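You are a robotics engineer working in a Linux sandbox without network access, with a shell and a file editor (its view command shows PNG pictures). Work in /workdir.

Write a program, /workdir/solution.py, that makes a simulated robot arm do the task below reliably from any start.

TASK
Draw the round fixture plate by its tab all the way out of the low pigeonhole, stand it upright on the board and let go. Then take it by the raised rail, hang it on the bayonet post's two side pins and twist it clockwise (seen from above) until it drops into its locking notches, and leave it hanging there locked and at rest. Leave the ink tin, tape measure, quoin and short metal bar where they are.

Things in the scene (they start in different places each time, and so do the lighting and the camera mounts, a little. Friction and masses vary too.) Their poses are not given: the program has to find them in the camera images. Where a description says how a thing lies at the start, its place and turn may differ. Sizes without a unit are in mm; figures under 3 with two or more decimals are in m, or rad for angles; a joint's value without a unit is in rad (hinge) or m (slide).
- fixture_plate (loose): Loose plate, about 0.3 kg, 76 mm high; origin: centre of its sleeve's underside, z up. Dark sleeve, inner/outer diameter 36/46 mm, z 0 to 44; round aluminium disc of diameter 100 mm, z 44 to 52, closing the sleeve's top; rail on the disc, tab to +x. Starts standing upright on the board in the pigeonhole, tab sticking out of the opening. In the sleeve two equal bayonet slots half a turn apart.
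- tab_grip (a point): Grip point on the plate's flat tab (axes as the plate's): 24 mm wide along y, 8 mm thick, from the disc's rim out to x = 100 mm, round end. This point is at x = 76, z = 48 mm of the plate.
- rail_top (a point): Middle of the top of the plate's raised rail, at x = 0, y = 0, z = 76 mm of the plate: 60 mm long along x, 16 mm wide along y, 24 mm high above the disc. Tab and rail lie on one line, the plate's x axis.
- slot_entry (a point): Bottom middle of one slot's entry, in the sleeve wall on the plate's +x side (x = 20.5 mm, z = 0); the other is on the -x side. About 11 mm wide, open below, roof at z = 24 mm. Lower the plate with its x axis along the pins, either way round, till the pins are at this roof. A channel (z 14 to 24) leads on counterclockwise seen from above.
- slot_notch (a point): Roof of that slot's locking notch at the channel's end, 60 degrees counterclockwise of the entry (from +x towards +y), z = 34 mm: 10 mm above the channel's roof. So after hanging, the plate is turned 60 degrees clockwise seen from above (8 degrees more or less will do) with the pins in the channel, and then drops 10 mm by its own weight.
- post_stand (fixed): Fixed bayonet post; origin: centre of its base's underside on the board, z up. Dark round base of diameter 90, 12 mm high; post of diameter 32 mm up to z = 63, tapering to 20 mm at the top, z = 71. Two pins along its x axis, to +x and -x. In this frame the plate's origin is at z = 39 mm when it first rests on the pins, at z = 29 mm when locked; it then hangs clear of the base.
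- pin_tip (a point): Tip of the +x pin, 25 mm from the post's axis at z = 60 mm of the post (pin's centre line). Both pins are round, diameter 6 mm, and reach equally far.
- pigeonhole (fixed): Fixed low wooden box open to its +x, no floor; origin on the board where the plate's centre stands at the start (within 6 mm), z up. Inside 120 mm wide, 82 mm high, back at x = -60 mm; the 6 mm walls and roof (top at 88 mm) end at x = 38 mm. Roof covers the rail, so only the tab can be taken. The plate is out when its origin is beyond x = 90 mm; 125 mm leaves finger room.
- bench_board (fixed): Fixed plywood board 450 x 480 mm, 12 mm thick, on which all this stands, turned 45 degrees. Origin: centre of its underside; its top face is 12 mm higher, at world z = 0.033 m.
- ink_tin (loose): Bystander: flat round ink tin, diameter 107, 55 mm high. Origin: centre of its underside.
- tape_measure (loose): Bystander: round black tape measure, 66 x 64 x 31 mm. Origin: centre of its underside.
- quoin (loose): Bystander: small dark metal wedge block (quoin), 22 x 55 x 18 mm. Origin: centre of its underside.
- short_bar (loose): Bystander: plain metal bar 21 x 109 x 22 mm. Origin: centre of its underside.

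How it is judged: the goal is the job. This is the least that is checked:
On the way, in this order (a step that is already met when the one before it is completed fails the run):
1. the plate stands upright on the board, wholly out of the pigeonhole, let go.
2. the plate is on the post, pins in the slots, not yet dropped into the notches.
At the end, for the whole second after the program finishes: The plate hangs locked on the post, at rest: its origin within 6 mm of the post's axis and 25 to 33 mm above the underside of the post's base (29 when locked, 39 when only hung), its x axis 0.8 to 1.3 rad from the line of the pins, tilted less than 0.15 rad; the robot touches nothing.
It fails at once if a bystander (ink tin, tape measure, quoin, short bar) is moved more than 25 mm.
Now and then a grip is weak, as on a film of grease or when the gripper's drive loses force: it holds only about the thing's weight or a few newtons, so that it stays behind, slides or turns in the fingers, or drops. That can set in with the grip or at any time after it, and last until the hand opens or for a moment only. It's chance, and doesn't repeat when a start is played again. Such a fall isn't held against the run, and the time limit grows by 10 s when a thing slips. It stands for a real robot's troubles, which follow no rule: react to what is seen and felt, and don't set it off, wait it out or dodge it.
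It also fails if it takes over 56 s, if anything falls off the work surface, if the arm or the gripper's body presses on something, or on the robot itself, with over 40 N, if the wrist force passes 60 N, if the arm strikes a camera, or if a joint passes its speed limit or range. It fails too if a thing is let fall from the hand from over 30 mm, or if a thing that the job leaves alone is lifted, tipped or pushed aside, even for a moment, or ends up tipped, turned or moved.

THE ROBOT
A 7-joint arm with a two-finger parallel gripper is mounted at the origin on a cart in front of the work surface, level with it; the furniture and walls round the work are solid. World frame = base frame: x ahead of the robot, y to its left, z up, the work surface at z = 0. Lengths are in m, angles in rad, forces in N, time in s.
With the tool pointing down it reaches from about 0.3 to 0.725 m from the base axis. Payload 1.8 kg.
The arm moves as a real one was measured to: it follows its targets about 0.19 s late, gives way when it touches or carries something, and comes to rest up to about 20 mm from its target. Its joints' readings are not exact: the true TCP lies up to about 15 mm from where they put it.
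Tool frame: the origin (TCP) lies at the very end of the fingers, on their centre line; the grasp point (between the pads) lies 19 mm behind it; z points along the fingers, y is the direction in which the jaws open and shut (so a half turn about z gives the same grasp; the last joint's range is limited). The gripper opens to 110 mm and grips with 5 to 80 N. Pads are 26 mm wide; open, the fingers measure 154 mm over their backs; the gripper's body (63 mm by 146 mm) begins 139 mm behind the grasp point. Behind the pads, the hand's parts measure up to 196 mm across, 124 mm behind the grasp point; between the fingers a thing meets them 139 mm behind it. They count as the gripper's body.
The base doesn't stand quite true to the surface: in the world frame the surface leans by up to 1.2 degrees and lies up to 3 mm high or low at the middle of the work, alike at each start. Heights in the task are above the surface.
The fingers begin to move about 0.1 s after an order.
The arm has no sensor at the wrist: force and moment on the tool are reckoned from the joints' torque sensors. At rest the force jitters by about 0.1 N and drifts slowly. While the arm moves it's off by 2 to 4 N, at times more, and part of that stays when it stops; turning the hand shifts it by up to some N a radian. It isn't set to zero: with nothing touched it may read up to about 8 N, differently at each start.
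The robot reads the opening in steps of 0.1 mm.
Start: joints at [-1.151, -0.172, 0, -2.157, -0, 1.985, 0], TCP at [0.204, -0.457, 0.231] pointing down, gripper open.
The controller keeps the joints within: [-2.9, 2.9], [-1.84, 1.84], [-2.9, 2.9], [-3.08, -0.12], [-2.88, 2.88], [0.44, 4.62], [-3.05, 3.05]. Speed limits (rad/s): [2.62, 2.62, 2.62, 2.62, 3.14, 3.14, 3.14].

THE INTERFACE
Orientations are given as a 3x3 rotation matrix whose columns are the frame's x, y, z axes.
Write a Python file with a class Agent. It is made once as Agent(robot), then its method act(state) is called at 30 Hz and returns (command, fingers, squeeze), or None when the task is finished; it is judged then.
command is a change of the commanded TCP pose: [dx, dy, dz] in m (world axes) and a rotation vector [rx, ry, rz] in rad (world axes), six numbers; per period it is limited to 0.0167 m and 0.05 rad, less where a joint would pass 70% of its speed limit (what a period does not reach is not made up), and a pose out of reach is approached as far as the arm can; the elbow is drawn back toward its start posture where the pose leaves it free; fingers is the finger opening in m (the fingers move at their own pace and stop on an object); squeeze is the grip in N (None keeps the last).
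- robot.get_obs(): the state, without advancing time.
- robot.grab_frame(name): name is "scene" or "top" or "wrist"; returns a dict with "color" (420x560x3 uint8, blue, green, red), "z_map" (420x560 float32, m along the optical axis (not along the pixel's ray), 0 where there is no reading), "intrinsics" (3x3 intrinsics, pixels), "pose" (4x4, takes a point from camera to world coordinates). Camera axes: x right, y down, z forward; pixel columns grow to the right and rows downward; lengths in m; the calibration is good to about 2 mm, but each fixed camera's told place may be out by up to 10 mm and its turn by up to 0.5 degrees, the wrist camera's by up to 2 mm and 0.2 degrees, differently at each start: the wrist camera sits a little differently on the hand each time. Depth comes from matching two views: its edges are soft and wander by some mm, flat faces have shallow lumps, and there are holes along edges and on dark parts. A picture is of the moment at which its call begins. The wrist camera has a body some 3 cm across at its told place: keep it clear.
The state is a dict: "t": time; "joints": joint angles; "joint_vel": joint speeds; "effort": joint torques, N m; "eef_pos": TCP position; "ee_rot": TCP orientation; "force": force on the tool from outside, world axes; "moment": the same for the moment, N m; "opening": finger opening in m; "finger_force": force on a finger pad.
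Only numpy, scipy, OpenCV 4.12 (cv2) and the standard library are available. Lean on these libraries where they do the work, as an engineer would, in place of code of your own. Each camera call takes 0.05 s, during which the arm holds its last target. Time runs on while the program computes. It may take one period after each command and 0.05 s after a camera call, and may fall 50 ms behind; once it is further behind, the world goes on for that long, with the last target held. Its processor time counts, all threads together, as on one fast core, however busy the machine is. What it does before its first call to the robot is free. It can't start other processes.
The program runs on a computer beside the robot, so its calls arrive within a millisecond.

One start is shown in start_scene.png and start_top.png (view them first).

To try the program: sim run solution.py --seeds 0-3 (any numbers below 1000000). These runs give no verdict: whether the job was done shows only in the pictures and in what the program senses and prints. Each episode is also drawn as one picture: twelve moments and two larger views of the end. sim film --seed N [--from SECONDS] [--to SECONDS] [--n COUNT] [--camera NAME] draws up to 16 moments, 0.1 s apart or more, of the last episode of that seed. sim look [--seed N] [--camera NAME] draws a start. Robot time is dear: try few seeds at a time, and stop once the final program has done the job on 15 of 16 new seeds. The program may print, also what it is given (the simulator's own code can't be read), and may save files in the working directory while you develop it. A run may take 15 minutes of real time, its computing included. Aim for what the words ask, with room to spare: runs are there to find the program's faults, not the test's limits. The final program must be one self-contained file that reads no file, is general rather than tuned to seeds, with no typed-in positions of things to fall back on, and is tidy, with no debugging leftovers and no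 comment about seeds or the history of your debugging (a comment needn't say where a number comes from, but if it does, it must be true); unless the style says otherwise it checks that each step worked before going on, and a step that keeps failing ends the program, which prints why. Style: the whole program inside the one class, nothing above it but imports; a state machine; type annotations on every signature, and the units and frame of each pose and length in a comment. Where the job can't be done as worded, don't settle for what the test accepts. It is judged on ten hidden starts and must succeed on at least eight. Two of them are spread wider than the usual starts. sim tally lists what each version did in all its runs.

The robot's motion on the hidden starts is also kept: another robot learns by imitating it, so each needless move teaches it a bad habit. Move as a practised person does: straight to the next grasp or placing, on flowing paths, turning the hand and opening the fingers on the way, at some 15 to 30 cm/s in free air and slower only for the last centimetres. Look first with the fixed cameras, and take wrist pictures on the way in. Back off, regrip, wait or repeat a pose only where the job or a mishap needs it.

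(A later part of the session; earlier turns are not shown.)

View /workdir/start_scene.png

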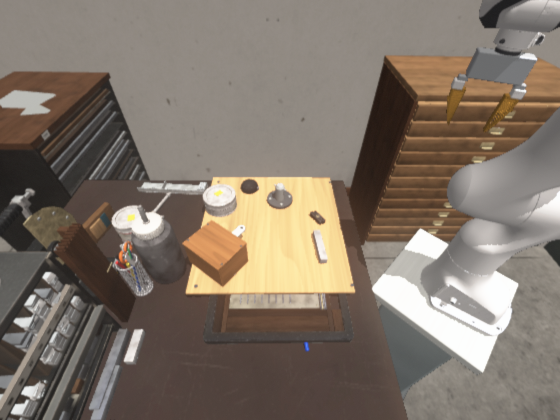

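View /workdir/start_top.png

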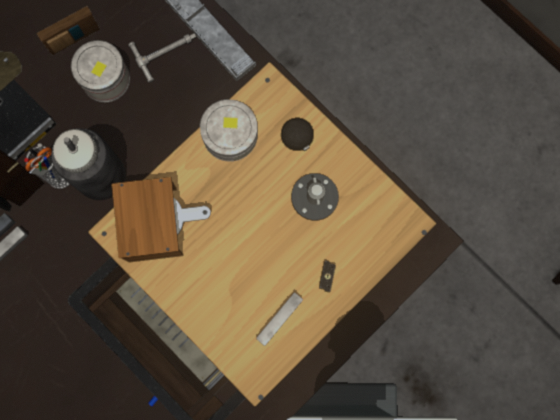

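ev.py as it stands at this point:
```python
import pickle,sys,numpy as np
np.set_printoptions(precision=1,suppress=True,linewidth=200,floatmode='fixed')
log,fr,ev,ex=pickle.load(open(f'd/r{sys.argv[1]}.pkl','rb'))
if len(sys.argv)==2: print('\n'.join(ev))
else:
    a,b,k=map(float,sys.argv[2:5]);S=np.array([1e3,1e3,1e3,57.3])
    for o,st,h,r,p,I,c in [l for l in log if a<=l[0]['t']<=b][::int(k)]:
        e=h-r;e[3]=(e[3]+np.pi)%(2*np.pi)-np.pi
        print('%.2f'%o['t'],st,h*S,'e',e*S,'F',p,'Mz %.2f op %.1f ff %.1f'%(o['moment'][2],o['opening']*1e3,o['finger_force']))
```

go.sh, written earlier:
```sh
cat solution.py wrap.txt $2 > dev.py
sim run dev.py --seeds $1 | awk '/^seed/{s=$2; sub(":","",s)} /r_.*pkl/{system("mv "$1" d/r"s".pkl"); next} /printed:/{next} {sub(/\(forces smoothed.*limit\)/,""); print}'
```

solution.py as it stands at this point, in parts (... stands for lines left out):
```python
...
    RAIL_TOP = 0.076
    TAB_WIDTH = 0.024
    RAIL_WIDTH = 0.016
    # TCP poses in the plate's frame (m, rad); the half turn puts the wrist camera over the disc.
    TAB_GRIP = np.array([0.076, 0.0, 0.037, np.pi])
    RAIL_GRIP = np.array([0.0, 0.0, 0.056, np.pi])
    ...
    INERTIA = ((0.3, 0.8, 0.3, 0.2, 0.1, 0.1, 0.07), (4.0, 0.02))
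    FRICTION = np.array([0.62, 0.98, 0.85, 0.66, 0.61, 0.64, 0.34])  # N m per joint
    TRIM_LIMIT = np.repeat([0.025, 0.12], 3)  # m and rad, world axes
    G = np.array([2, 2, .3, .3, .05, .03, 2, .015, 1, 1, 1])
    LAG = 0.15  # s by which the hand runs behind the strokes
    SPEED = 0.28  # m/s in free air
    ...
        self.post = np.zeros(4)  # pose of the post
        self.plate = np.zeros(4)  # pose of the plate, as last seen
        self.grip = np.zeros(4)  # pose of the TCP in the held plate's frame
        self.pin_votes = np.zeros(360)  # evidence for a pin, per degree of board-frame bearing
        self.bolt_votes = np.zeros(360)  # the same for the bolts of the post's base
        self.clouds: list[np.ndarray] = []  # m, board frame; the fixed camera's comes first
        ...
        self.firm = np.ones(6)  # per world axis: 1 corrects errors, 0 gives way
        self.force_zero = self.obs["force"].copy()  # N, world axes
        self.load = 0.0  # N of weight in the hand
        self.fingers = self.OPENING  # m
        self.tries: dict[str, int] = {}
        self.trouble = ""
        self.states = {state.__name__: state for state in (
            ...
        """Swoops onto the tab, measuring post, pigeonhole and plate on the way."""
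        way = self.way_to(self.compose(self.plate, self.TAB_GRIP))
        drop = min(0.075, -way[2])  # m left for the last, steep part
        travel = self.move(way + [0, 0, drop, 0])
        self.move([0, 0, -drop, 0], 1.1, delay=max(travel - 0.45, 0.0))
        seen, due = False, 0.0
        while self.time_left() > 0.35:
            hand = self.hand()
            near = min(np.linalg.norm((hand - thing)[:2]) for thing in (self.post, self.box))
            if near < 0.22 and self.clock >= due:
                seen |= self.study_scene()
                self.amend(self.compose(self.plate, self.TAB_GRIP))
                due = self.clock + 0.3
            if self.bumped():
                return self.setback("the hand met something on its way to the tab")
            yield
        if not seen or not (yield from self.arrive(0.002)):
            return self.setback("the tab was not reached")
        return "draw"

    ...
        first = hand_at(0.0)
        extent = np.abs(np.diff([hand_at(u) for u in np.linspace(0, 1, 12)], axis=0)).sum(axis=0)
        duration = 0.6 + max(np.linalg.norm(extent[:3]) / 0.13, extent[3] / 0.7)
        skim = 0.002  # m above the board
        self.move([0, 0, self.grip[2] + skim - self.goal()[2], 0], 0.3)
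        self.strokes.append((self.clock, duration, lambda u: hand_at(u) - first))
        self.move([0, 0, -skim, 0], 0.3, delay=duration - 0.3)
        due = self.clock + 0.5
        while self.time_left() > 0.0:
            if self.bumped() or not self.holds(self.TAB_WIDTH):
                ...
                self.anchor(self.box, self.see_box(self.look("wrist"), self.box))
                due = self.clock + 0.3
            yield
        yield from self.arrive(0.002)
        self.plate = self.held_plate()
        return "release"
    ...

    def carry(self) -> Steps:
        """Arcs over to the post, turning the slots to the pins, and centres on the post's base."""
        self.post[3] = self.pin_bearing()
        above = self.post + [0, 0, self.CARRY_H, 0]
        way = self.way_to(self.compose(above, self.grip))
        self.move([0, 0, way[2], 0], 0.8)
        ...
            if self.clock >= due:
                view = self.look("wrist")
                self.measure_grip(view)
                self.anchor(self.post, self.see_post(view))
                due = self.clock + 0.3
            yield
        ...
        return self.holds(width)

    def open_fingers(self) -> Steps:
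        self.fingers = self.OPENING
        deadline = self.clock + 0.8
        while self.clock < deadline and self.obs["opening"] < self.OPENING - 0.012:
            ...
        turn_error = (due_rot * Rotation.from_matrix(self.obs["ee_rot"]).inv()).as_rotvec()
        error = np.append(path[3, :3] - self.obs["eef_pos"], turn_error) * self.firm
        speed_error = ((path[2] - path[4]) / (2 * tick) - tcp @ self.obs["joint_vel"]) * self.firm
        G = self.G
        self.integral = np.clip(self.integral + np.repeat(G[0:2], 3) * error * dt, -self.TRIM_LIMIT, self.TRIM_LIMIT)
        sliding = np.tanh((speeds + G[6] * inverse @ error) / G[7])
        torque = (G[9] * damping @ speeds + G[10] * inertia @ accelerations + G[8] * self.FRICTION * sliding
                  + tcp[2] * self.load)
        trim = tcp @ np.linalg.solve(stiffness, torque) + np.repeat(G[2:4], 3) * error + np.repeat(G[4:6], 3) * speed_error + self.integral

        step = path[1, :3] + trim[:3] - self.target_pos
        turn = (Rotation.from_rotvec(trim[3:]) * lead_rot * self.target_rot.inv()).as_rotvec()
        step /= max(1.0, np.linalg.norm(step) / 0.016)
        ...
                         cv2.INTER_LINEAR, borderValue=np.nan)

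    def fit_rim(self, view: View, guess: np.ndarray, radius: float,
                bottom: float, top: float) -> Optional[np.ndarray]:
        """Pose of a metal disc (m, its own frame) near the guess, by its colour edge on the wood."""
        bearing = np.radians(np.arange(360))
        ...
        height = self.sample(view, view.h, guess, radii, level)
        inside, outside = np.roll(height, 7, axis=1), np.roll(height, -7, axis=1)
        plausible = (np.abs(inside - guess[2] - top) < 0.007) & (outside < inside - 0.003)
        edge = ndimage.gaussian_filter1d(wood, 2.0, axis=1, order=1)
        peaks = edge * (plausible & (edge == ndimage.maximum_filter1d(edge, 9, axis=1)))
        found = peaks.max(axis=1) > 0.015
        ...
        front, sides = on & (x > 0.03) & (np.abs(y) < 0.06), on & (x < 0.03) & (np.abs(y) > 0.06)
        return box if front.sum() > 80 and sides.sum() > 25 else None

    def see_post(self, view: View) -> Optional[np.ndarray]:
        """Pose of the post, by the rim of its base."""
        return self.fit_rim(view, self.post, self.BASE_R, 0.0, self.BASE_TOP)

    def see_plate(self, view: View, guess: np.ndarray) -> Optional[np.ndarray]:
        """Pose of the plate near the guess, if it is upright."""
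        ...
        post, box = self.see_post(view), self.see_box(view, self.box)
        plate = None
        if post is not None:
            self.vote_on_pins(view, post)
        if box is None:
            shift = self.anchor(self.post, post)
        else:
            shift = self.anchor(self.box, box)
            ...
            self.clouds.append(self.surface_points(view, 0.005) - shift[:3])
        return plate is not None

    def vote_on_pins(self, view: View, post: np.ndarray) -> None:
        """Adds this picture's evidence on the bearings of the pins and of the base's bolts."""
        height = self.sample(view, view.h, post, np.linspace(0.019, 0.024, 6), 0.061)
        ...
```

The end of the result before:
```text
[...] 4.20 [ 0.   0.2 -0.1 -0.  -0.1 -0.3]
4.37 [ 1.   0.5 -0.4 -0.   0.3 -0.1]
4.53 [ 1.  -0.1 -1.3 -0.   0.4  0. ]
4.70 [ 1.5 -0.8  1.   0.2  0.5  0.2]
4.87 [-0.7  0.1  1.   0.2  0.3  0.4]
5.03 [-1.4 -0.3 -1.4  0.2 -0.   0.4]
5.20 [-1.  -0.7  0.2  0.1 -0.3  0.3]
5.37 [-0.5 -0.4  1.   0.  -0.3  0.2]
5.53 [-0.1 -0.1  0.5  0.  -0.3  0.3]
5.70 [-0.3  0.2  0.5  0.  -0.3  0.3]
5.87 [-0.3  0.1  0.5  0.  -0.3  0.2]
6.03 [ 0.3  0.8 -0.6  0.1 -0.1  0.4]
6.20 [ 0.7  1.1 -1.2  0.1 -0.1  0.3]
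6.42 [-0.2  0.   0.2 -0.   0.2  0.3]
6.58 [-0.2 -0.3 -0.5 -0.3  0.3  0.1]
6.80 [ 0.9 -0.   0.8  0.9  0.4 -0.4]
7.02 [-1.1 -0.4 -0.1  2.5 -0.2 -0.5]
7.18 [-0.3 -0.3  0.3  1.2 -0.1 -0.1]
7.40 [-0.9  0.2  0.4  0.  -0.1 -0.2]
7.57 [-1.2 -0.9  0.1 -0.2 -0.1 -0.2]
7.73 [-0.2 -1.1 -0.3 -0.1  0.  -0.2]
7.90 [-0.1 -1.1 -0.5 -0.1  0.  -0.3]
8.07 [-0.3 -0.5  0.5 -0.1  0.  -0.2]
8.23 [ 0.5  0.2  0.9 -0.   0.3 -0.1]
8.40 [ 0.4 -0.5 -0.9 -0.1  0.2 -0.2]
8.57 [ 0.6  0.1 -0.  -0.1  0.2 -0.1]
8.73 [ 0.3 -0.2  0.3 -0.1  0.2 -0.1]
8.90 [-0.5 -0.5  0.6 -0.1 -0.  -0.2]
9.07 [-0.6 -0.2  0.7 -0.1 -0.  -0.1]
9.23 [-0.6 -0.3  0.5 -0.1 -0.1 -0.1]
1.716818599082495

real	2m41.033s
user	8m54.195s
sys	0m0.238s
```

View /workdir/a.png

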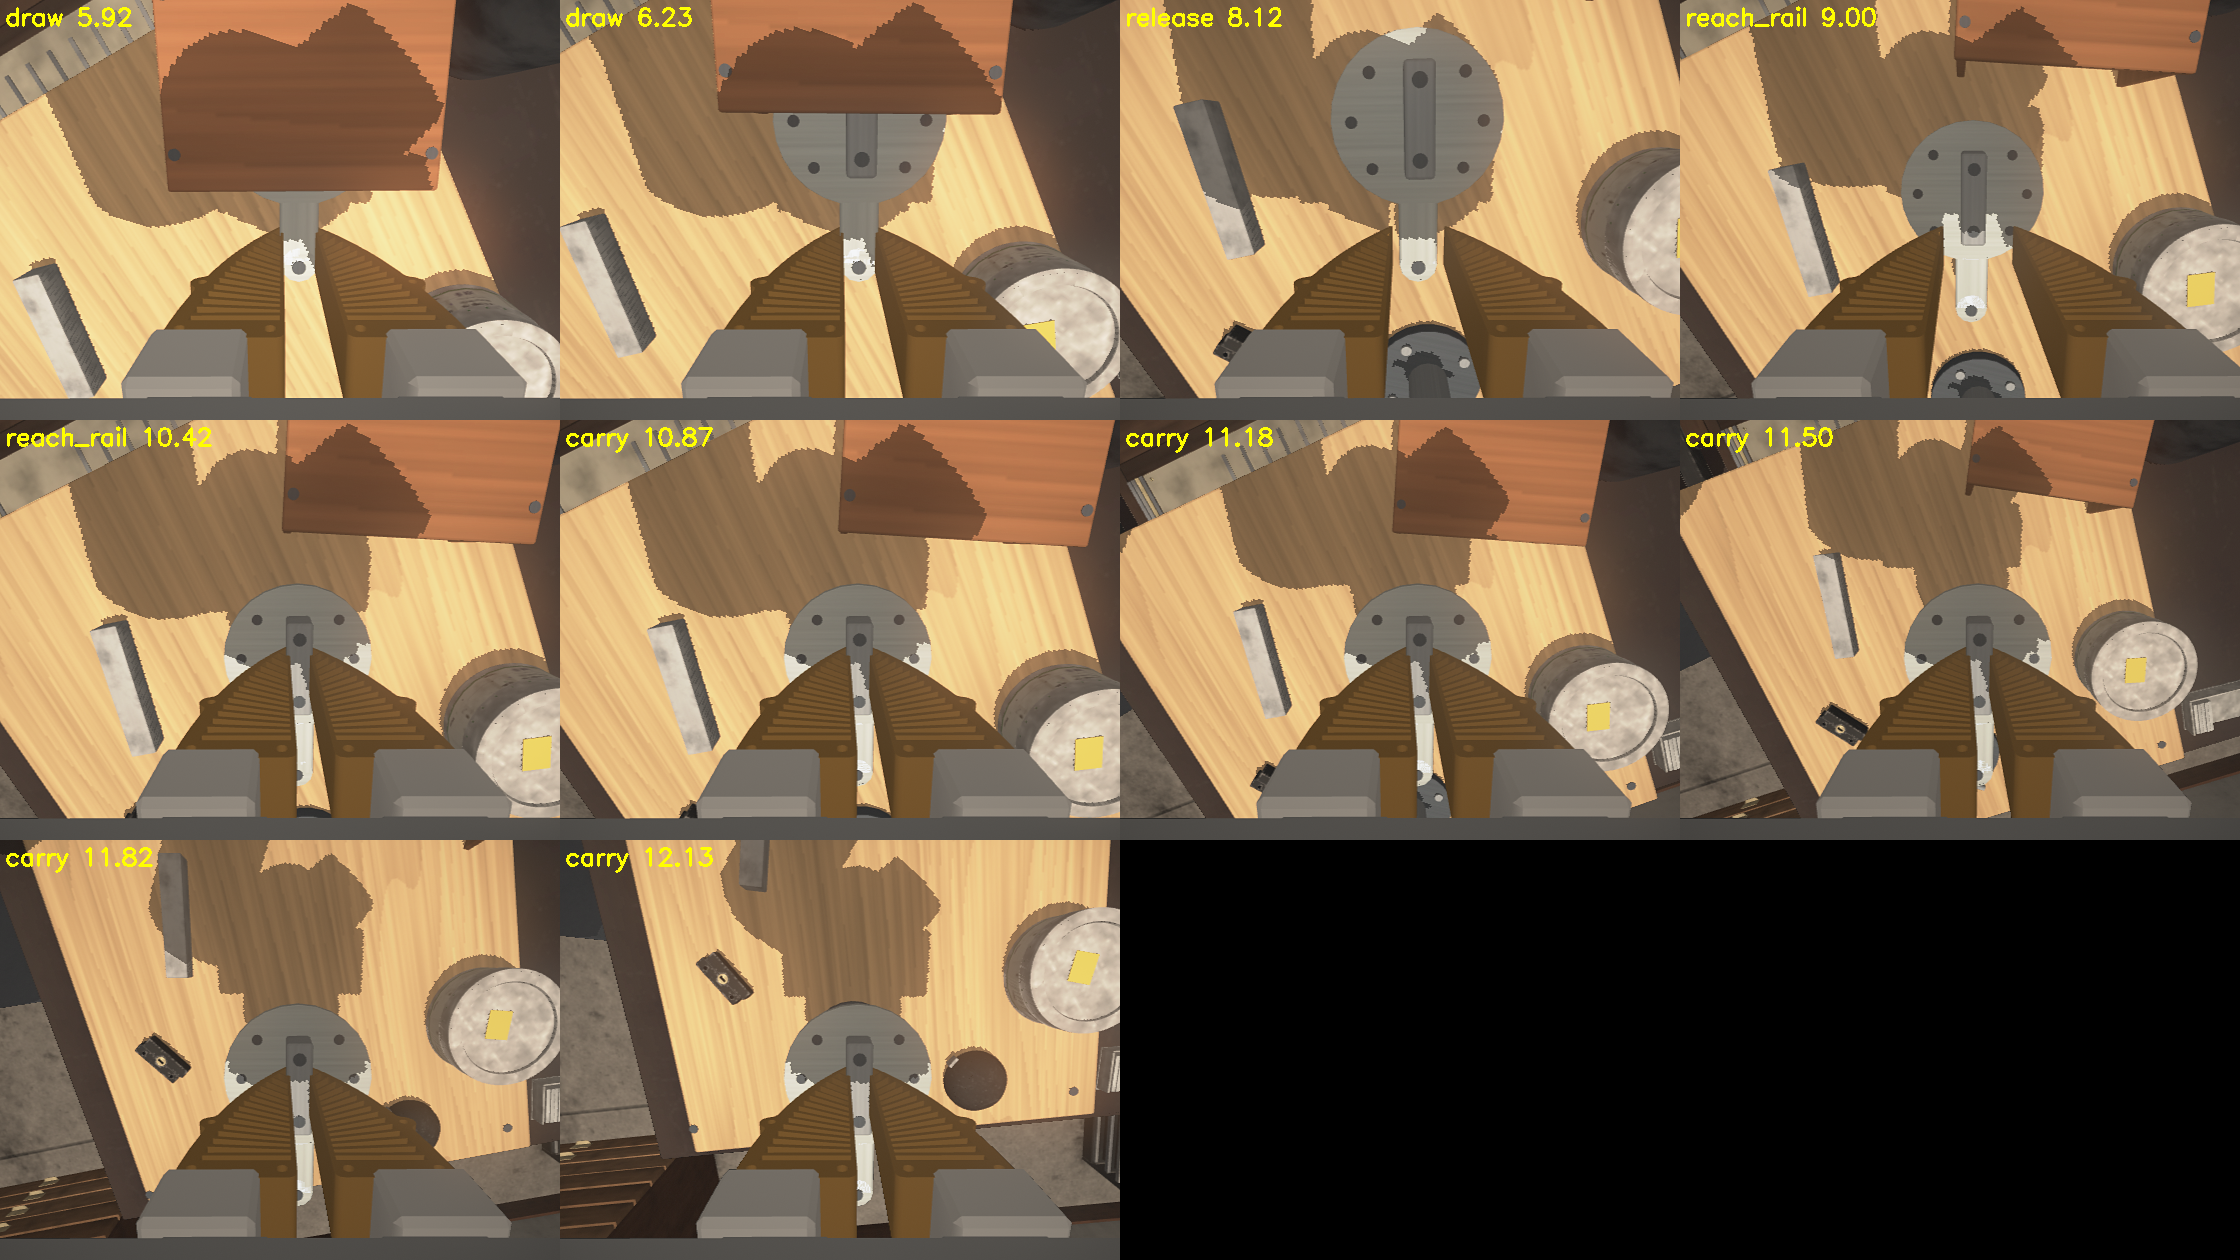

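```bash
cd /workdir; cat > ed.py <<'E'
class Ed:
    def __enter__(s): s.s=open('solution.py').read(); return s
    def __exit__(s,t,*a):
        if t is None: open('solution.py','w').write(s.s)
    def r(s,a,b):
        assert s.s.count(a)==1,(s.s.count(a),a); s.s=s.s.replace(a,b)
    def between(s,a,b,new):
        i=s.s.index(a);j=s.s.index(b,i);s.s=s.s[:i]+new+s.s[j:]
E
python3 - <<'E'
from ed import Ed
with Ed() as e:
    e.between("        G = self.G\n","        step = path[1","""        self.integral = np.clip(self.integral + self.GAIN_I * error * dt, -self.TRIM_LIMIT, self.TRIM_LIMIT)
        sliding = np.tanh((speeds + 5.0 * inverse @ error) / 0.03)
        torque = (1.03 * damping @ speeds + inertia @ accelerations + self.FRICTION * sliding
                  + tcp[2] * self.load)
        trim = (tcp @ np.linalg.solve(stiffness, torque)
                + self.GAIN_P * error + self.GAIN_D * speed_error + self.integral)

""")
    e.between("    G = np.array","    SPEED","""    # Feedback gains for position, then orientation: 1, 1/s and s.
    GAIN_P = np.repeat([0.9, 0.25], 3)
    GAIN_I = np.repeat([2.2, 1.4], 3)
    GAIN_D = np.repeat([0.1, 0.04], 3)
    LAG = 0.162  # s by which the hand runs behind the strokes
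""")
    e.r("""        travel = self.move(way + [0, 0, drop, 0])
""","""        travel = self.move(way + [0, 0, drop, 0])
        # The swoop bows sideways to pass over the post, to measure it from where the hand will work.
        to_post = (self.post - self.hand())[:2]
        share = to_post @ way[:2] / (way[:2] @ way[:2])
        if self.board_at_post is None and 0.2 < share < 1.0:
            bow = np.append(to_post - share * way[:2], [0, 0]) / max(share ** 2 * (1 - share), 0.12)
            self.strokes.append((self.clock, travel, lambda u: bow * u ** 2 * (1 - u)))
""")
    e.r("        self.pin_votes = np","""        self.board_at_post: Optional[np.ndarray] = None
        self.sightings: list[np.ndarray] = []
        self.pin_votes = np""")
    e.r("""            self.vote_on_pins(view, post)
""","""            self.vote_on_pins(view, post)
            self.sightings.append(np.r_[(self.hand() - post)[:2], post[:2] + self.board[:2]])
""")
    e.r("""        self.post[3] = self.pin_bearing()
        above""","""        self.post[:2] = self.post_from_above()
        self.post[3] = self.pin_bearing()
        self.load = self.WEIGHT
        above""")
    e.r("    def vote_on_pins(",'''    def post_from_above(self) -> np.ndarray:
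        """The x, y (m, board frame) at which the joint readings will put the post when over it."""
        offsets, places = np.hsplit(np.array(self.sightings), 2)
        design = np.c_[np.ones(len(offsets)), offsets]
        weighted = design.T / (1.0 + np.sum((offsets / 0.1) ** 2, axis=1)) ** 2
        trend = np.linalg.solve(weighted @ design + np.diag([0.0, 3e-4, 3e-4]), weighted @ places)
        return trend[0] - self.board[:2]

    def vote_on_pins(''')
    e.r("    # TCP poses in the plate","    WEIGHT = 3.0  # N\n    # TCP poses in the plate")
    e.r("        self.fingers = self.OPENING\n        deadline","        self.fingers, self.load = self.OPENING, 0.0\n        deadline")
    e.r("""                bottom: float, top: float) ->""","""                bottom: float, top: float, screen: Optional[np.ndarray] = None) ->""")
    e.r("""        edge = ndimage.gaussian""","""        if screen is not None:
            # Beside the held disc the depth is blurred: there, go by its known silhouette.
            share = (screen[2] + self.DISC_TOP - level) / (view.eye[2] - level)
            x, y = ((guess[i] + rays[:, i, None] * radii) * (1 - share) + view.eye[i] * share for i in (0, 1))
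            beside = np.hypot(x - screen[0], y - screen[1]) - self.DISC_R
            plausible = np.where(beside < 0.008, (beside > 0.0015) & (outside < top), plausible)
        edge = ndimage.gaussian""")
    e.r("def see_post(self, view: View)","def see_post(self, view: View, screen: Optional[np.ndarray] = None)")
    e.r("0.0, self.BASE_TOP)\n","0.0, self.BASE_TOP, screen)\n")
    e.r("self.anchor(self.post, self.see_post(view))","self.anchor(self.post, self.see_post(view, self.held_plate()))")
    e.r("""        yield from self.arrive(0.002)
        return "hang\"""","""        self.anchor(self.post, self.see_post(self.look("wrist"), self.held_plate()))
        yield from self.arrive(0.002)
        return "hang\"""")
    e.between("        skim = 0.002","        due = self.clock + 0.5","""        self.strokes.append((self.clock, duration, lambda u: hand_at(u) - first))
        self.finish = self.clock + duration
""")
E
sed -i 's/def see_post(s,v)/def see_post(s,*v)/; s/super().see_post(v)/super().see_post(*v)/' wrap.txt
sed -i "s/s._e('post',s._f(r),/s._e('post',s._f(r),'hand',s._f(s.hand()),/" wrap.txt
cat > pl.py <<'E'
import pickle,sys,numpy as np,cv2,time
from solution import Agent
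ims=[]
for sd in sys.argv[1:]:
    log,fr,ev,ex=pickle.load(open(f'd/r{sd}.pkl','rb'))
    if not ex: continue
    class R:
        def get_obs(_):return log[100][0]
    A=Agent(R());A.__dict__.update(ex);g=A.map_bystanders();t=time.time();p=A.plan_draw();print(sd,None if p is None else p.round(3),time.time()-t)
    y,x=np.mgrid[.2:-.2:-.001,-.08:.32:.001].astype('f4');G=g(x,y,0*x,0);im=np.full(x.shape+(3,),255,'u1');im[G<0]=(0,160,255);im[g(x,y,0*x+.04,0)<0]=(0,0,255);im[abs(A.roof_outline(x,y))<.001]=0
    P=np.dstack([x,y]);po=A.relative(A.box,A.post);po[3]=A.pin_bearing()-A.box[3];qx,qy=A.local(po,P);r=np.hypot(qx,qy);im[r<.045]=190;im[(r<.016)|((abs(qx)<.025)&(abs(qy)<.003))]=60
    if p is not None:
        for w in A.draw_path(p[:,None],np.linspace(0,1,6),A.relative(A.box,A.plate))[0]:
            l=A.local(w,P);im[abs(A.plate_outline(*l))<.0005]=(255,0,0);im[abs(np.hypot(*l)-.023)<.0005]=(0,150,0)
    cv2.putText(im,sd,(5,25),0,.8,(0,0,0),2);ims.append(im)
while len(ims)%4:ims.append(ims[0]*0)
cv2.imwrite('b.png',np.vstack([np.hstack(ims[i:i+4]) for i in range(0,len(ims),4)]))
E
bash go.sh 1-3; python3 ev.py 1; python3 ev.py 1 3 30 4; python3 pl.py 1 2 3
```

View /workdir/b.png

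```text
seed 1: ran (16.72 s)
  peaks : {'wrist_N': 4.24, 'joint_speed': 0.62}
    Done: the plate hangs locked on the post.
     reach_tab@0.0 draw@4.4 release@6.3 reach_rail@6.5 carry@8.0 hang@11.1 twist@12.2 let_go@14.4 done@15.4
    final rel post [-2.3 -5.7 29.0 -59.6]
seed 2: ran (16.08 s, 0.12 s of it while the program computed)
  peaks : {'wrist_N': 4.05, 'joint_speed': 0.39}
    Done: the plate hangs locked on the post.
     reach_tab@0.0 draw@3.8 release@6.4 reach_rail@6.6 carry@8.5 hang@10.5 twist@11.6 let_go@13.7 done@14.7
    final rel post [-0.4 -7.8 29.2 -59.1]
seed 3: ran (15.42 s, 0.14 s of it while the program computed)
  peaks : {'wrist_N': 4.02, 'joint_speed': 0.42}
    Done: the plate hangs locked on the post.
     reach_tab@0.0 draw@3.8 release@5.8 reach_rail@6.0 carry@7.6 hang@9.8 twist@10.9 let_go@13.0 done@14.0
    final rel post [-0.1 -5.1 29.0 -58.1]
seed 1 drawn, picture: /workdir/pics/film_39_1.png
seed 2 drawn, picture: /workdir/pics/film_39_2.png
seed 3 drawn, picture: /workdir/pics/film_39_3.png
3 run
0.05 reach_tab ENTER hand [204.7 -454.7 208.2 -65.9] grip [0.0 0.0 0.0 0.0]
1.98 reach_tab post [567.9 78.9 0.0 0.0] hand [470.9 -97.8 152.9 20.8] board [  0.    0.   22.   20.4 -12.7]
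1.98 reach_tab box None plate [488.5 418.2 0.0 -73.2]
2.30 reach_tab post None hand [511.3 -2.8 141.1 38.4] board [  9.8 -21.8  21.9  25.2 -11. ]
2.30 reach_tab box None plate [488.5 418.2 0.0 -73.2]
2.62 reach_tab post [567.1 97.7 0.0 0.0] hand [548.0 72.5 134.3 56.9] board [  9.8 -21.8  20.8  29.9  -9.4]
2.62 reach_tab box None plate [488.5 418.2 0.0 -73.2]
2.93 reach_tab post [562.6 100.8 0.0 0.0] hand [554.4 160.9 125.3 75.0] board [ 18.8 -24.8  20.   34.   -6.3]
2.93 reach_tab box None plate [488.5 418.2 0.0 -73.2]
3.25 reach_tab post None hand [541.0 257.0 115.2 93.0] board [ 23.3 -24.7  19.3  37.8  -2.3]
3.25 reach_tab box [482.1 420.4 0.0 -71.0] plate [488.5 418.2 0.0 -73.2]
3.57 reach_tab post [570.9 103.2 0.0 0.0] hand [519.6 333.9 103.9 105.9] board [ 16.9 -22.4  18.4  40.2   1.8]
3.57 reach_tab box [491.1 421.7 0.0 -70.5] plate [486.9 418.9 0.0 -70.7]
3.88 reach_tab post None hand [511.1 343.8 72.1 108.9] board [ 19.6 -19.   18.   40.2   4. ]
3.88 reach_tab box [488.0 419.7 0.0 -70.4] plate [488.8 419.0 0.0 -71.9]
4.43 draw ENTER hand [512.0 345.0 36.1 107.7] grip [0.0 0.0 0.0 0.0]
4.47 draw plan [ 0.04   0.    -0.026  0.08   0.    -0.026  0.12   0.    -0.026  0.
  0.5  ] 0.04s
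5.13 draw box [486.8 418.3 0.0 -70.4] plate [488.7 419.0 0.0 -72.3]
5.45 draw box [487.1 417.5 0.0 -70.4] plate [488.7 419.0 0.0 -72.3]
6.33 release ENTER hand [550.9 232.6 36.0 107.7] grip [76.0 0.0 35.2 180.0]
6.50 release plate [527.3 303.4 0.1 -71.9] guess [527.8 305.0 0.7 -72.3]
6.55 reach_rail ENTER hand [551.6 232.5 39.0 107.6] grip [76.0 0.0 35.2 180.0]
7.35 reach_rail plate [529.6 305.3 -0.1 -72.2] guess [527.3 303.4 0.1 -71.9]
8.03 reach_rail plate [528.8 305.7 0.1 -72.5] guess [529.4 305.3 0.0 -71.9]
8.08 carry ENTER hand [529.3 305.4 55.8 108.1] grip [0.6 0.4 55.9 -180.0]
8.48 carry plate [530.7 305.5 19.5 -71.9] guess [530.7 305.6 19.6 -72.1]
8.48 carry post None hand [531.2 305.2 75.5 107.9] board [ 16.1 -18.2  19.1  38.7   2.4]
8.80 carry plate [530.3 301.7 76.6 -71.1] guess [530.2 301.6 76.6 -70.6]
8.80 carry post None hand [530.7 301.3 132.5 109.4] board [ 16.1 -18.2  19.3  39.3   0.5]
9.12 carry plate [534.5 267.8 83.3 -58.0] guess [534.4 267.8 83.3 -57.7]
9.12 carry post None hand [535.0 267.5 139.2 122.3] board [ 16.1 -18.2  19.4  38.6  -0.3]
9.43 carry plate [543.6 207.6 85.2 -36.4] guess [543.9 207.7 85.2 -36.2]
9.43 carry post [569.0 97.6 0.0 9.0] hand [544.4 207.5 141.1 143.8] board [ 16.1 -18.2  19.5  36.7  -2.1]
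9.75 carry plate [546.1 144.3 85.2 -14.0] guess [546.3 144.5 85.3 -13.9]
9.75 carry post [559.7 93.1 0.0 9.0] hand [547.0 144.8 141.1 166.1] board [ 22.8 -14.4  19.6  35.   -3.8]
10.07 carry plate [554.8 113.7 85.0 -358.1] guess [555.0 113.3 85.0 -358.1]
10.07 carry post [561.5 92.5 0.0 9.0] hand [555.7 114.0 140.9 -178.1] board [ 20.1 -15.1  19.4  34.   -5.4]
10.35 carry post [562.1 93.3 0.0 9.0] hand [557.9 104.5 139.6 -175.4] board [ 19.3 -16.4  19.1  33.8  -6.8]
11.07 hang ENTER hand [560.1 101.5 138.4 -172.3] grip [0.9 0.3 55.9 -180.0]
12.23 twist ENTER hand [561.9 97.0 95.8 -171.5] grip [0.9 0.3 55.9 -180.0]
14.37 let_go ENTER hand [561.4 95.3 86.1 127.9] grip [0.9 0.3 55.9 -180.0]
15.37 let_go plate [561.0 87.8 29.0 -50.6] guess [560.6 95.9 30.2 -52.1]
15.37 done ENTER hand [564.6 100.1 135.6 127.9] grip [0.9 0.3 55.9 -180.0]
3.02 reach_tab [550.3 186.7 124.1  80.0] e [0.6 0.9 0.4 0.2] F [-0.8  7.8  1.6] Mz 0.34 op 46.0 ff 0.0
3.15 reach_tab [546.4 224.5 120.5  86.7] e [-0.2 -2.8  0.3 -0.8] F [-1.5  6.8 -0.2] Mz 0.34 op 46.0 ff 0.0
3.33 reach_tab [539.9 285.4 113.2  97.6] e [-0.4  0.9 -0.2  0.1] F [-4.5  9.1 -0.7] Mz 0.51 op 46.0 ff 0.0
3.47 reach_tab [526.7 320.1 109.9 103.0] e [-1.7  1.2 -0.7  0.0] F [-3.7  8.9  0.6] Mz 0.32 op 46.0 ff 0.0
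3.65 reach_tab [513.4 339.0  99.0 107.3] e [-1.7 -0.2  0.1  0.1] F [-4.7  7.5  0.3] Mz 0.40 op 46.0 ff 0.0
3.78 reach_tab [511.0 346.1  86.9 108.7] e [-0.5  3.0  1.0  0.0] F [-4.6  9.3  0.4] Mz 0.38 op 46.0 ff 0.0
3.97 reach_tab [511.9 340.3  60.4 108.7] e [ 0.9 -3.2 -2.2 -0.2] F [-4.0  5.9 -0.7] Mz 0.36 op 46.0 ff 0.0
4.10 reach_tab [512.3 344.4  47.9 108.4] e [-0.1 -0.5 -0.5 -0.1] F [-3.9  8.2 -1.7] Mz 0.34 op 46.0 ff 0.0
4.23 reach_tab [512.6 346.1  39.7 108.0] e [ 0.1  0.5 -0.2  0.0] F [-3.9  7.0 -1.1] Mz 0.35 op 46.0 ff 0.0
4.37 reach_tab [512.9 343.9  36.4 107.9] e [ 0.9 -2.4 -0.7  0.1] F [-4.7  7.3 -0.5] Mz 0.46 op 46.0 ff 0.0
4.50 draw [510.6 346.6  35.8 107.6] e [-1.2 -0.1 -1.2 -0.1] F [ 0.8 -0.2  0.6] Mz 0.36 op 46.0 ff 0.0
4.63 draw [510.9 346.1  35.2 107.7] e [-0.9 -0.5 -1.8 -0.0] F [-1.1  0.2  1.0] Mz 0.52 op 21.0 ff 62.8
4.77 draw [511.3 345.6  35.4 107.7] e [-0.5 -1.0 -1.6 -0.0] F [0.3 0.2 0.2] Mz 0.42 op 21.0 ff 60.0
4.90 draw [511.4 345.3  35.4 107.6] e [-0.5 -1.0 -1.6 -0.1] F [0.1 1.0 0.4] Mz 0.40 op 21.0 ff 60.0
5.03 draw [512.9 343.3  35.8 107.8] e [-0.1  0.1 -1.2  0.1] F [0.5 1.5 0.0] Mz 0.37 op 21.0 ff 60.0
5.22 draw [519.8 328.2  35.4 107.8] e [ 0.7 -1.9 -1.6  0.1] F [ 1.5  1.9 -0.4] Mz 0.30 op 21.0 ff 60.0
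5.35 draw [523.6 315.6  36.0 107.8] e [-0.6  0.4 -1.1  0.1] F [ 0.7  0.8 -0.9] Mz 0.36 op 21.0 ff 60.0
5.53 draw [532.3 293.0  36.2 107.8] e [-0.3 -0.4 -1.3  0.1] F [ 1.8  1.2 -1.7] Mz 0.30 op 21.0 ff 60.0
5.67 draw [537.4 276.1  36.2 107.7] e [ 0.0 -0.9 -1.4  0.0] F [ 0.5  0.4 -1.8] Mz 0.40 op 21.0 ff 60.0
5.80 draw [541.9 260.8  36.5 107.8] e [-0.7  0.1 -0.9  0.1] F [ 1.1 -0.2 -1.7] Mz 0.33 op 21.0 ff 60.0
5.93 draw [546.8 246.0  36.4 107.7] e [ 0.1 -0.2 -0.7  0.0] F [ 0.6  1.1 -1.3] Mz 0.41 op 21.0 ff 60.0
6.07 draw [549.6 236.1  36.0 107.7] e [ 0.1 -0.7 -1.0  0.0] F [ 1.8 -0.1 -1.5] Mz 0.29 op 21.0 ff 60.0
6.20 draw [550.6 233.2  35.9 107.8] e [-0.2  0.3 -1.1  0.0] F [ 0.0  0.8 -1.8] Mz 0.44 op 21.0 ff 60.0
6.33 release [550.9 232.6  36.0 107.7] e [-0.1  0.1 -1.0 -0.0] F [0.0 0.0 0.0] Mz 0.46 op 21.0 ff 60.0
6.47 release [551.3 231.8  36.3 107.6] e [ 0.3 -0.6 -0.7 -0.1] F [ 0.5 -0.5  2.1] Mz 0.45 op 25.8 ff 0.0
6.65 reach_rail [552.2 233.4  41.0 107.6] e [ 1.3  1.1  2.7 -0.1] F [1.3 1.2 1.4] Mz 0.32 op 45.5 ff 0.0
6.78 reach_rail [552.4 233.0  43.4 107.6] e [ 1.5  0.7  2.5 -0.1] F [ 1.1  0.8 -0.3] Mz 0.32 op 46.0 ff 0.0
6.92 reach_rail [551.1 233.5  54.9 107.6] e [ 0.2  1.0  1.1 -0.1] F [ 1.2 -0.2 -0.1] Mz 0.29 op 46.0 ff 0.0
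7.05 reach_rail [550.1 239.8  68.1 107.8] e [0.8 2.2 1.9 0.1] F [ 2.5 -1.8  1.2] Mz 0.26 op 46.0 ff 0.0
7.18 reach_rail [544.3 255.7  70.4 107.9] e [0.3 2.4 2.3 0.1] F [ 0.2 -0.5  0.2] Mz 0.39 op 46.0 ff 0.0
7.32 reach_rail [536.0 276.9  69.8 108.0] e [-0.5  1.0  1.7  0.1] F [-0.1  0.0  1.8] Mz 0.41 op 46.0 ff 0.0
7.50 reach_rail [528.2 299.6  65.3 108.2] e [-0.8  0.6  1.6  0.1] F [-0.4  1.9  1.5] Mz 0.41 op 46.0 ff 0.0
7.63 reach_rail [527.1 305.0  59.9 108.1] e [-0.8  1.1  1.4  0.1] F [1.3 0.4 0.6] Mz 0.26 op 46.0 ff 0.0
7.77 reach_rail [528.4 304.4  56.0 108.0] e [-0.9 -0.6  0.5 -0.1] F [1.8 0.1 1.7] Mz 0.26 op 46.0 ff 0.0
7.90 reach_rail [529.5 304.1  56.2 107.9] e [-0.1 -1.2  0.4 -0.1] F [ 1.6 -0.4  1.6] Mz 0.28 op 46.0 ff 0.0
8.08 carry [529.3 305.4  55.8 108.1] e [-0.3  0.0  0.4  0.0] F [1.7 1.3 1.5] Mz 0.28 op 13.6 ff 60.0
8.22 carry [529.6 305.3  55.9 108.1] e [-0.1 -0.1  0.5  0.0] F [ 1.4  0.7 -0.9] Mz 0.27 op 13.6 ff 60.0
8.35 carry [531.0 304.9  59.5 108.0] e [ 1.4 -0.4  0.4 -0.1] F [ 0.5 -0.3 -2.9] Mz 0.38 op 13.6 ff 60.0
8.53 carry [531.2 305.7  84.9 108.0] e [ 1.6  0.5  0.5 -0.1] F [-0.3  1.1 -2.9] Mz 0.43 op 13.6 ff 60.0
8.67 carry [531.4 306.1 111.7 108.1] e [1.8 0.9 0.1 0.0] F [ 0.4  0.7 -1.1] Mz 0.37 op 13.6 ff 60.0
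8.85 carry [531.2 298.4 137.3 110.5] e [ 0.7 -1.4  1.7  0.4] F [-0.2  1.4  0.5] Mz 0.36 op 13.6 ff 60.0
8.98 carry [533.0 288.0 141.4 114.3] e [ 0.5  0.7  2.6 -0.5] F [ 0.3  2.7 -1.5] Mz 0.33 op 13.6 ff 60.0
9.17 carry [536.6 257.4 138.4 125.9] e [-0.4 -0.4 -0.9 -0.2] F [-0.1  0.3 -2.3] Mz 0.27 op 13.6 ff 60.0
9.30 carry [541.2 231.7 139.0 134.2] e [ 0.4 -1.4 -0.4 -1.5] F [-0.2  0.6 -1.9] Mz 0.20 op 13.6 ff 60.0
9.48 carry [539.0 194.3 140.8 147.7] e [-0.4 -0.5  0.3 -1.1] F [-0.3 -1.8 -1.8] Mz 0.22 op 13.6 ff 60.0
9.62 carry [542.3 170.1 140.0 156.5] e [-1.1  0.2 -0.3 -2.0] F [-1.4 -0.8 -1.3] Mz 0.13 op 13.6 ff 60.0
9.80 carry [551.8 136.2 141.1 170.0] e [-0.2 -0.5 -0.2 -1.5] F [-2.2 -3.6 -1.5] Mz 0.18 op 13.6 ff 60.0
9.93 carry [555.5 117.1 140.8 178.0] e [-2.7  1.0  0.1 -2.1] F [-1.0 -5.5 -1.9] Mz 0.14 op 13.6 ff 60.0
10.12 carry [ 556.3  115.5  140.4 -177.2] e [-8.2 15.3 -0.3 -4.4] F [-0.9 -3.0 -1.5] Mz 0.10 op 13.6 ff 60.0
10.25 carry [ 557.0  110.3  139.4 -175.8] e [-7.1 14.5 -0.6 -4.6] F [-0.9 -3.5 -2.4] Mz 0.09 op 13.6 ff 60.0
10.43 carry [ 558.4  103.1  139.5 -175.1] e [-5.2  7.7 -0.6 -4.1] F [-0.4 -4.6 -1.2] Mz 0.07 op 13.6 ff 60.0
10.57 carry [ 558.2  105.2  139.5 -174.3] e [-5.0 10.3 -0.2 -3.3] F [-0.8 -3.1 -1.8] Mz 0.04 op 13.6 ff 60.0
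10.70 carry [ 558.5  105.2  139.3 -173.3] e [-4.5 10.6 -0.1 -2.3] F [-0.6 -2.5 -2.4] Mz 0.06 op 13.6 ff 60.0
10.83 carry [ 559.7   98.2  138.7 -173.3] e [-3.2  3.9 -0.3 -2.3] F [ 0.4 -4.2 -1.5] Mz -0.00 op 13.6 ff 60.0
10.97 carry [ 560.2   97.7  138.0 -173.0] e [-2.6  3.3 -0.9 -2.0] F [ 0.3 -4.0 -1.7] Mz 0.02 op 13.6 ff 60.0
11.10 hang [ 560.2  102.2  138.8 -172.1] e [-2.6  7.9 -0.1 -1.1] F [-0.2  0.7 -0.1] Mz 0.01 op 13.6 ff 60.0
11.23 hang [ 561.6   98.3  140.4 -171.9] e [-1.2  4.0  1.4 -0.9] F [-1.2 -2.2  1.0] Mz 0.15 op 13.6 ff 60.0
11.37 hang [ 561.8   94.6  138.1 -171.8] e [-1.1  0.2 -0.3 -0.8] F [ 0.4 -2.7  1.3] Mz 0.08 op 13.6 ff 60.0
11.50 hang [ 562.8   98.9  134.0 -171.5] e [-0.0  4.6 -1.1 -0.5] F [ 0.1 -1.1  1.7] Mz 0.13 op 13.6 ff 60.0
11.63 hang [ 564.1   98.5  127.2 -171.8] e [ 1.1  4.2 -0.7 -0.8] F [-0.5 -1.8  1.0] Mz 0.10 op 13.6 ff 60.0
11.77 hang [ 562.7   97.0  116.9 -172.0] e [-0.3  2.7 -0.9 -1.0] F [-1.1 -1.6  0.8] Mz 0.02 op 13.6 ff 60.0
11.90 hang [ 562.9   96.6  107.8 -172.2] e [-0.2  2.3  0.2 -1.1] F [-0.6 -2.9  1.2] Mz 0.14 op 13.6 ff 60.0
12.03 hang [ 562.4   97.0  100.0 -171.7] e [-0.8  2.7  0.2 -0.7] F [-0.5 -3.4  0.7] Mz 0.17 op 13.6 ff 60.0
12.17 hang [ 562.1   97.0   96.3 -171.5] e [-1.1  2.7  0.5 -0.5] F [ 0.1 -2.8  0.7] Mz 0.12 op 13.6 ff 60.0
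12.30 twist [ 561.9   97.0   95.8 -171.5] e [-1.3  2.7  0.9 -0.5] F [-0.1  0.1  0.4] Mz 0.09 op 13.6 ff 60.0
12.43 twist [ 561.9   97.0   95.8 -171.6] e [-1.3  2.7  0.8 -0.5] F [-0.2 -0.4  0.8] Mz 0.13 op 13.6 ff 60.0
12.57 twist [ 561.9   97.1   95.8 -173.2] e [-1.3  2.9  0.2 -1.4] F [ 0.0 -0.0  1.3] Mz 0.05 op 13.6 ff 60.0
12.70 twist [ 561.9   96.9   95.5 -176.9] e [-1.4  2.7 -0.4 -1.8] F [-0.6  1.3  1.0] Mz 0.05 op 13.6 ff 60.0
12.83 twist [561.4  96.9  94.6 176.4] e [-1.8  2.6 -1.3 -1.8] F [ 1.9  0.6 -0.2] Mz 0.13 op 13.6 ff 60.0
12.97 twist [560.9  96.4  95.0 167.4] e [-2.3  2.1 -0.9 -1.8] F [ 0.9  1.8 -0.3] Mz 0.13 op 13.6 ff 60.0
13.10 twist [561.7  96.4  96.4 157.8] e [-1.5  2.2  0.5 -1.7] F [-0.7  2.3 -0.3] Mz 0.19 op 13.6 ff 60.0
13.23 twist [561.8  96.1  96.2 148.1] e [-1.4  1.9  0.3 -1.6] F [-0.2  2.8  0.4] Mz 0.20 op 13.6 ff 60.0
13.37 twist [561.8  95.8  95.0 139.2] e [-1.5  1.6 -0.9 -1.4] F [0.5 2.2 0.2] Mz 0.23 op 13.6 ff 60.0
13.50 twist [562.1  95.4  95.0 132.5] e [-1.1  1.1 -0.9 -1.2] F [-0.2  4.1  1.0] Mz 0.24 op 13.6 ff 60.0
13.63 twist [561.6  95.2  95.7 129.0] e [-1.6  1.0 -0.2 -1.1] F [-0.0  3.1 -0.8] Mz 0.27 op 13.6 ff 60.0
13.77 twist [561.6  95.1  96.0 128.0] e [-1.6  0.8  0.1 -1.0] F [ 0.2  3.9 -0.7] Mz 0.23 op 13.6 ff 60.0
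13.90 twist [561.9  94.8  95.3 127.9] e [-1.3  0.6 -0.6 -1.1] F [-0.4  4.5 -1.0] Mz 0.26 op 13.6 ff 60.0
14.03 twist [562.4  94.8  92.9 128.0] e [-0.8  0.5 -1.4 -1.0] F [-1.7  4.3  0.4] Mz 0.30 op 13.6 ff 60.0
14.17 twist [562.1  94.9  87.9 128.0] e [-1.1  0.7 -1.0 -1.0] F [-0.7  5.1 -0.2] Mz 0.27 op 13.6 ff 60.0
14.30 twist [561.6  95.4  86.6 128.0] e [-1.6  1.1  0.7 -1.0] F [0.0 4.0 0.3] Mz 0.28 op 13.6 ff 60.0
14.43 let_go [561.1  95.4  85.7 127.9] e [-2.1  1.1 -0.2 -1.1] F [-0.1 -0.1 -0.4] Mz 0.31 op 13.6 ff 60.0
14.57 let_go [560.8  96.4  85.0 127.9] e [-2.4  2.2 -0.9 -1.1] F [0.2 0.9 2.0] Mz 0.29 op 36.9 ff 0.0
14.70 let_go [560.9  98.5  84.9 128.0] e [-2.3  4.3 -1.0 -1.0] F [0.7 1.4 2.3] Mz 0.28 op 45.5 ff 0.0
14.83 let_go [561.9  99.8  86.2 127.9] e [-1.3  5.6 -0.7 -1.1] F [0.8 1.8 1.3] Mz 0.24 op 46.0 ff 0.0
14.97 let_go [563.7 100.4  95.5 127.8] e [ 0.5  6.1  0.3 -1.2] F [0.4 0.0 1.9] Mz 0.31 op 46.0 ff 0.0
15.10 let_go [564.1 100.0 112.4 127.8] e [ 0.9  5.8  0.6 -1.2] F [-0.3 -1.3  3.5] Mz 0.41 op 46.0 ff 0.0
15.23 let_go [564.2 100.3 128.5 127.8] e [ 0.9  6.1  0.5 -1.2] F [0.5 1.1 1.6] Mz 0.28 op 46.0 ff 0.0
15.37 done [564.6 100.1 135.6 127.9] e [ 1.3  5.9  0.3 -1.1] F [1.0 0.6 2.8] Mz 0.26 op 46.0 ff 0.0
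1 [ 0.04   0.    -0.026  0.08   0.    -0.026  0.12   0.    -0.026  0.
  0.5  ] 0.03597307205200195
2 [ 0.074 -0.017  0.243  0.086  0.044  0.706  0.12   0.064  0.923 -0.023
  0.309] 0.14945054054260254
3 [ 0.041  0.009 -0.281  0.078 -0.01  -0.331  0.12  -0.035 -0.301 -0.033
  0.295] 0.12749719619750977
```

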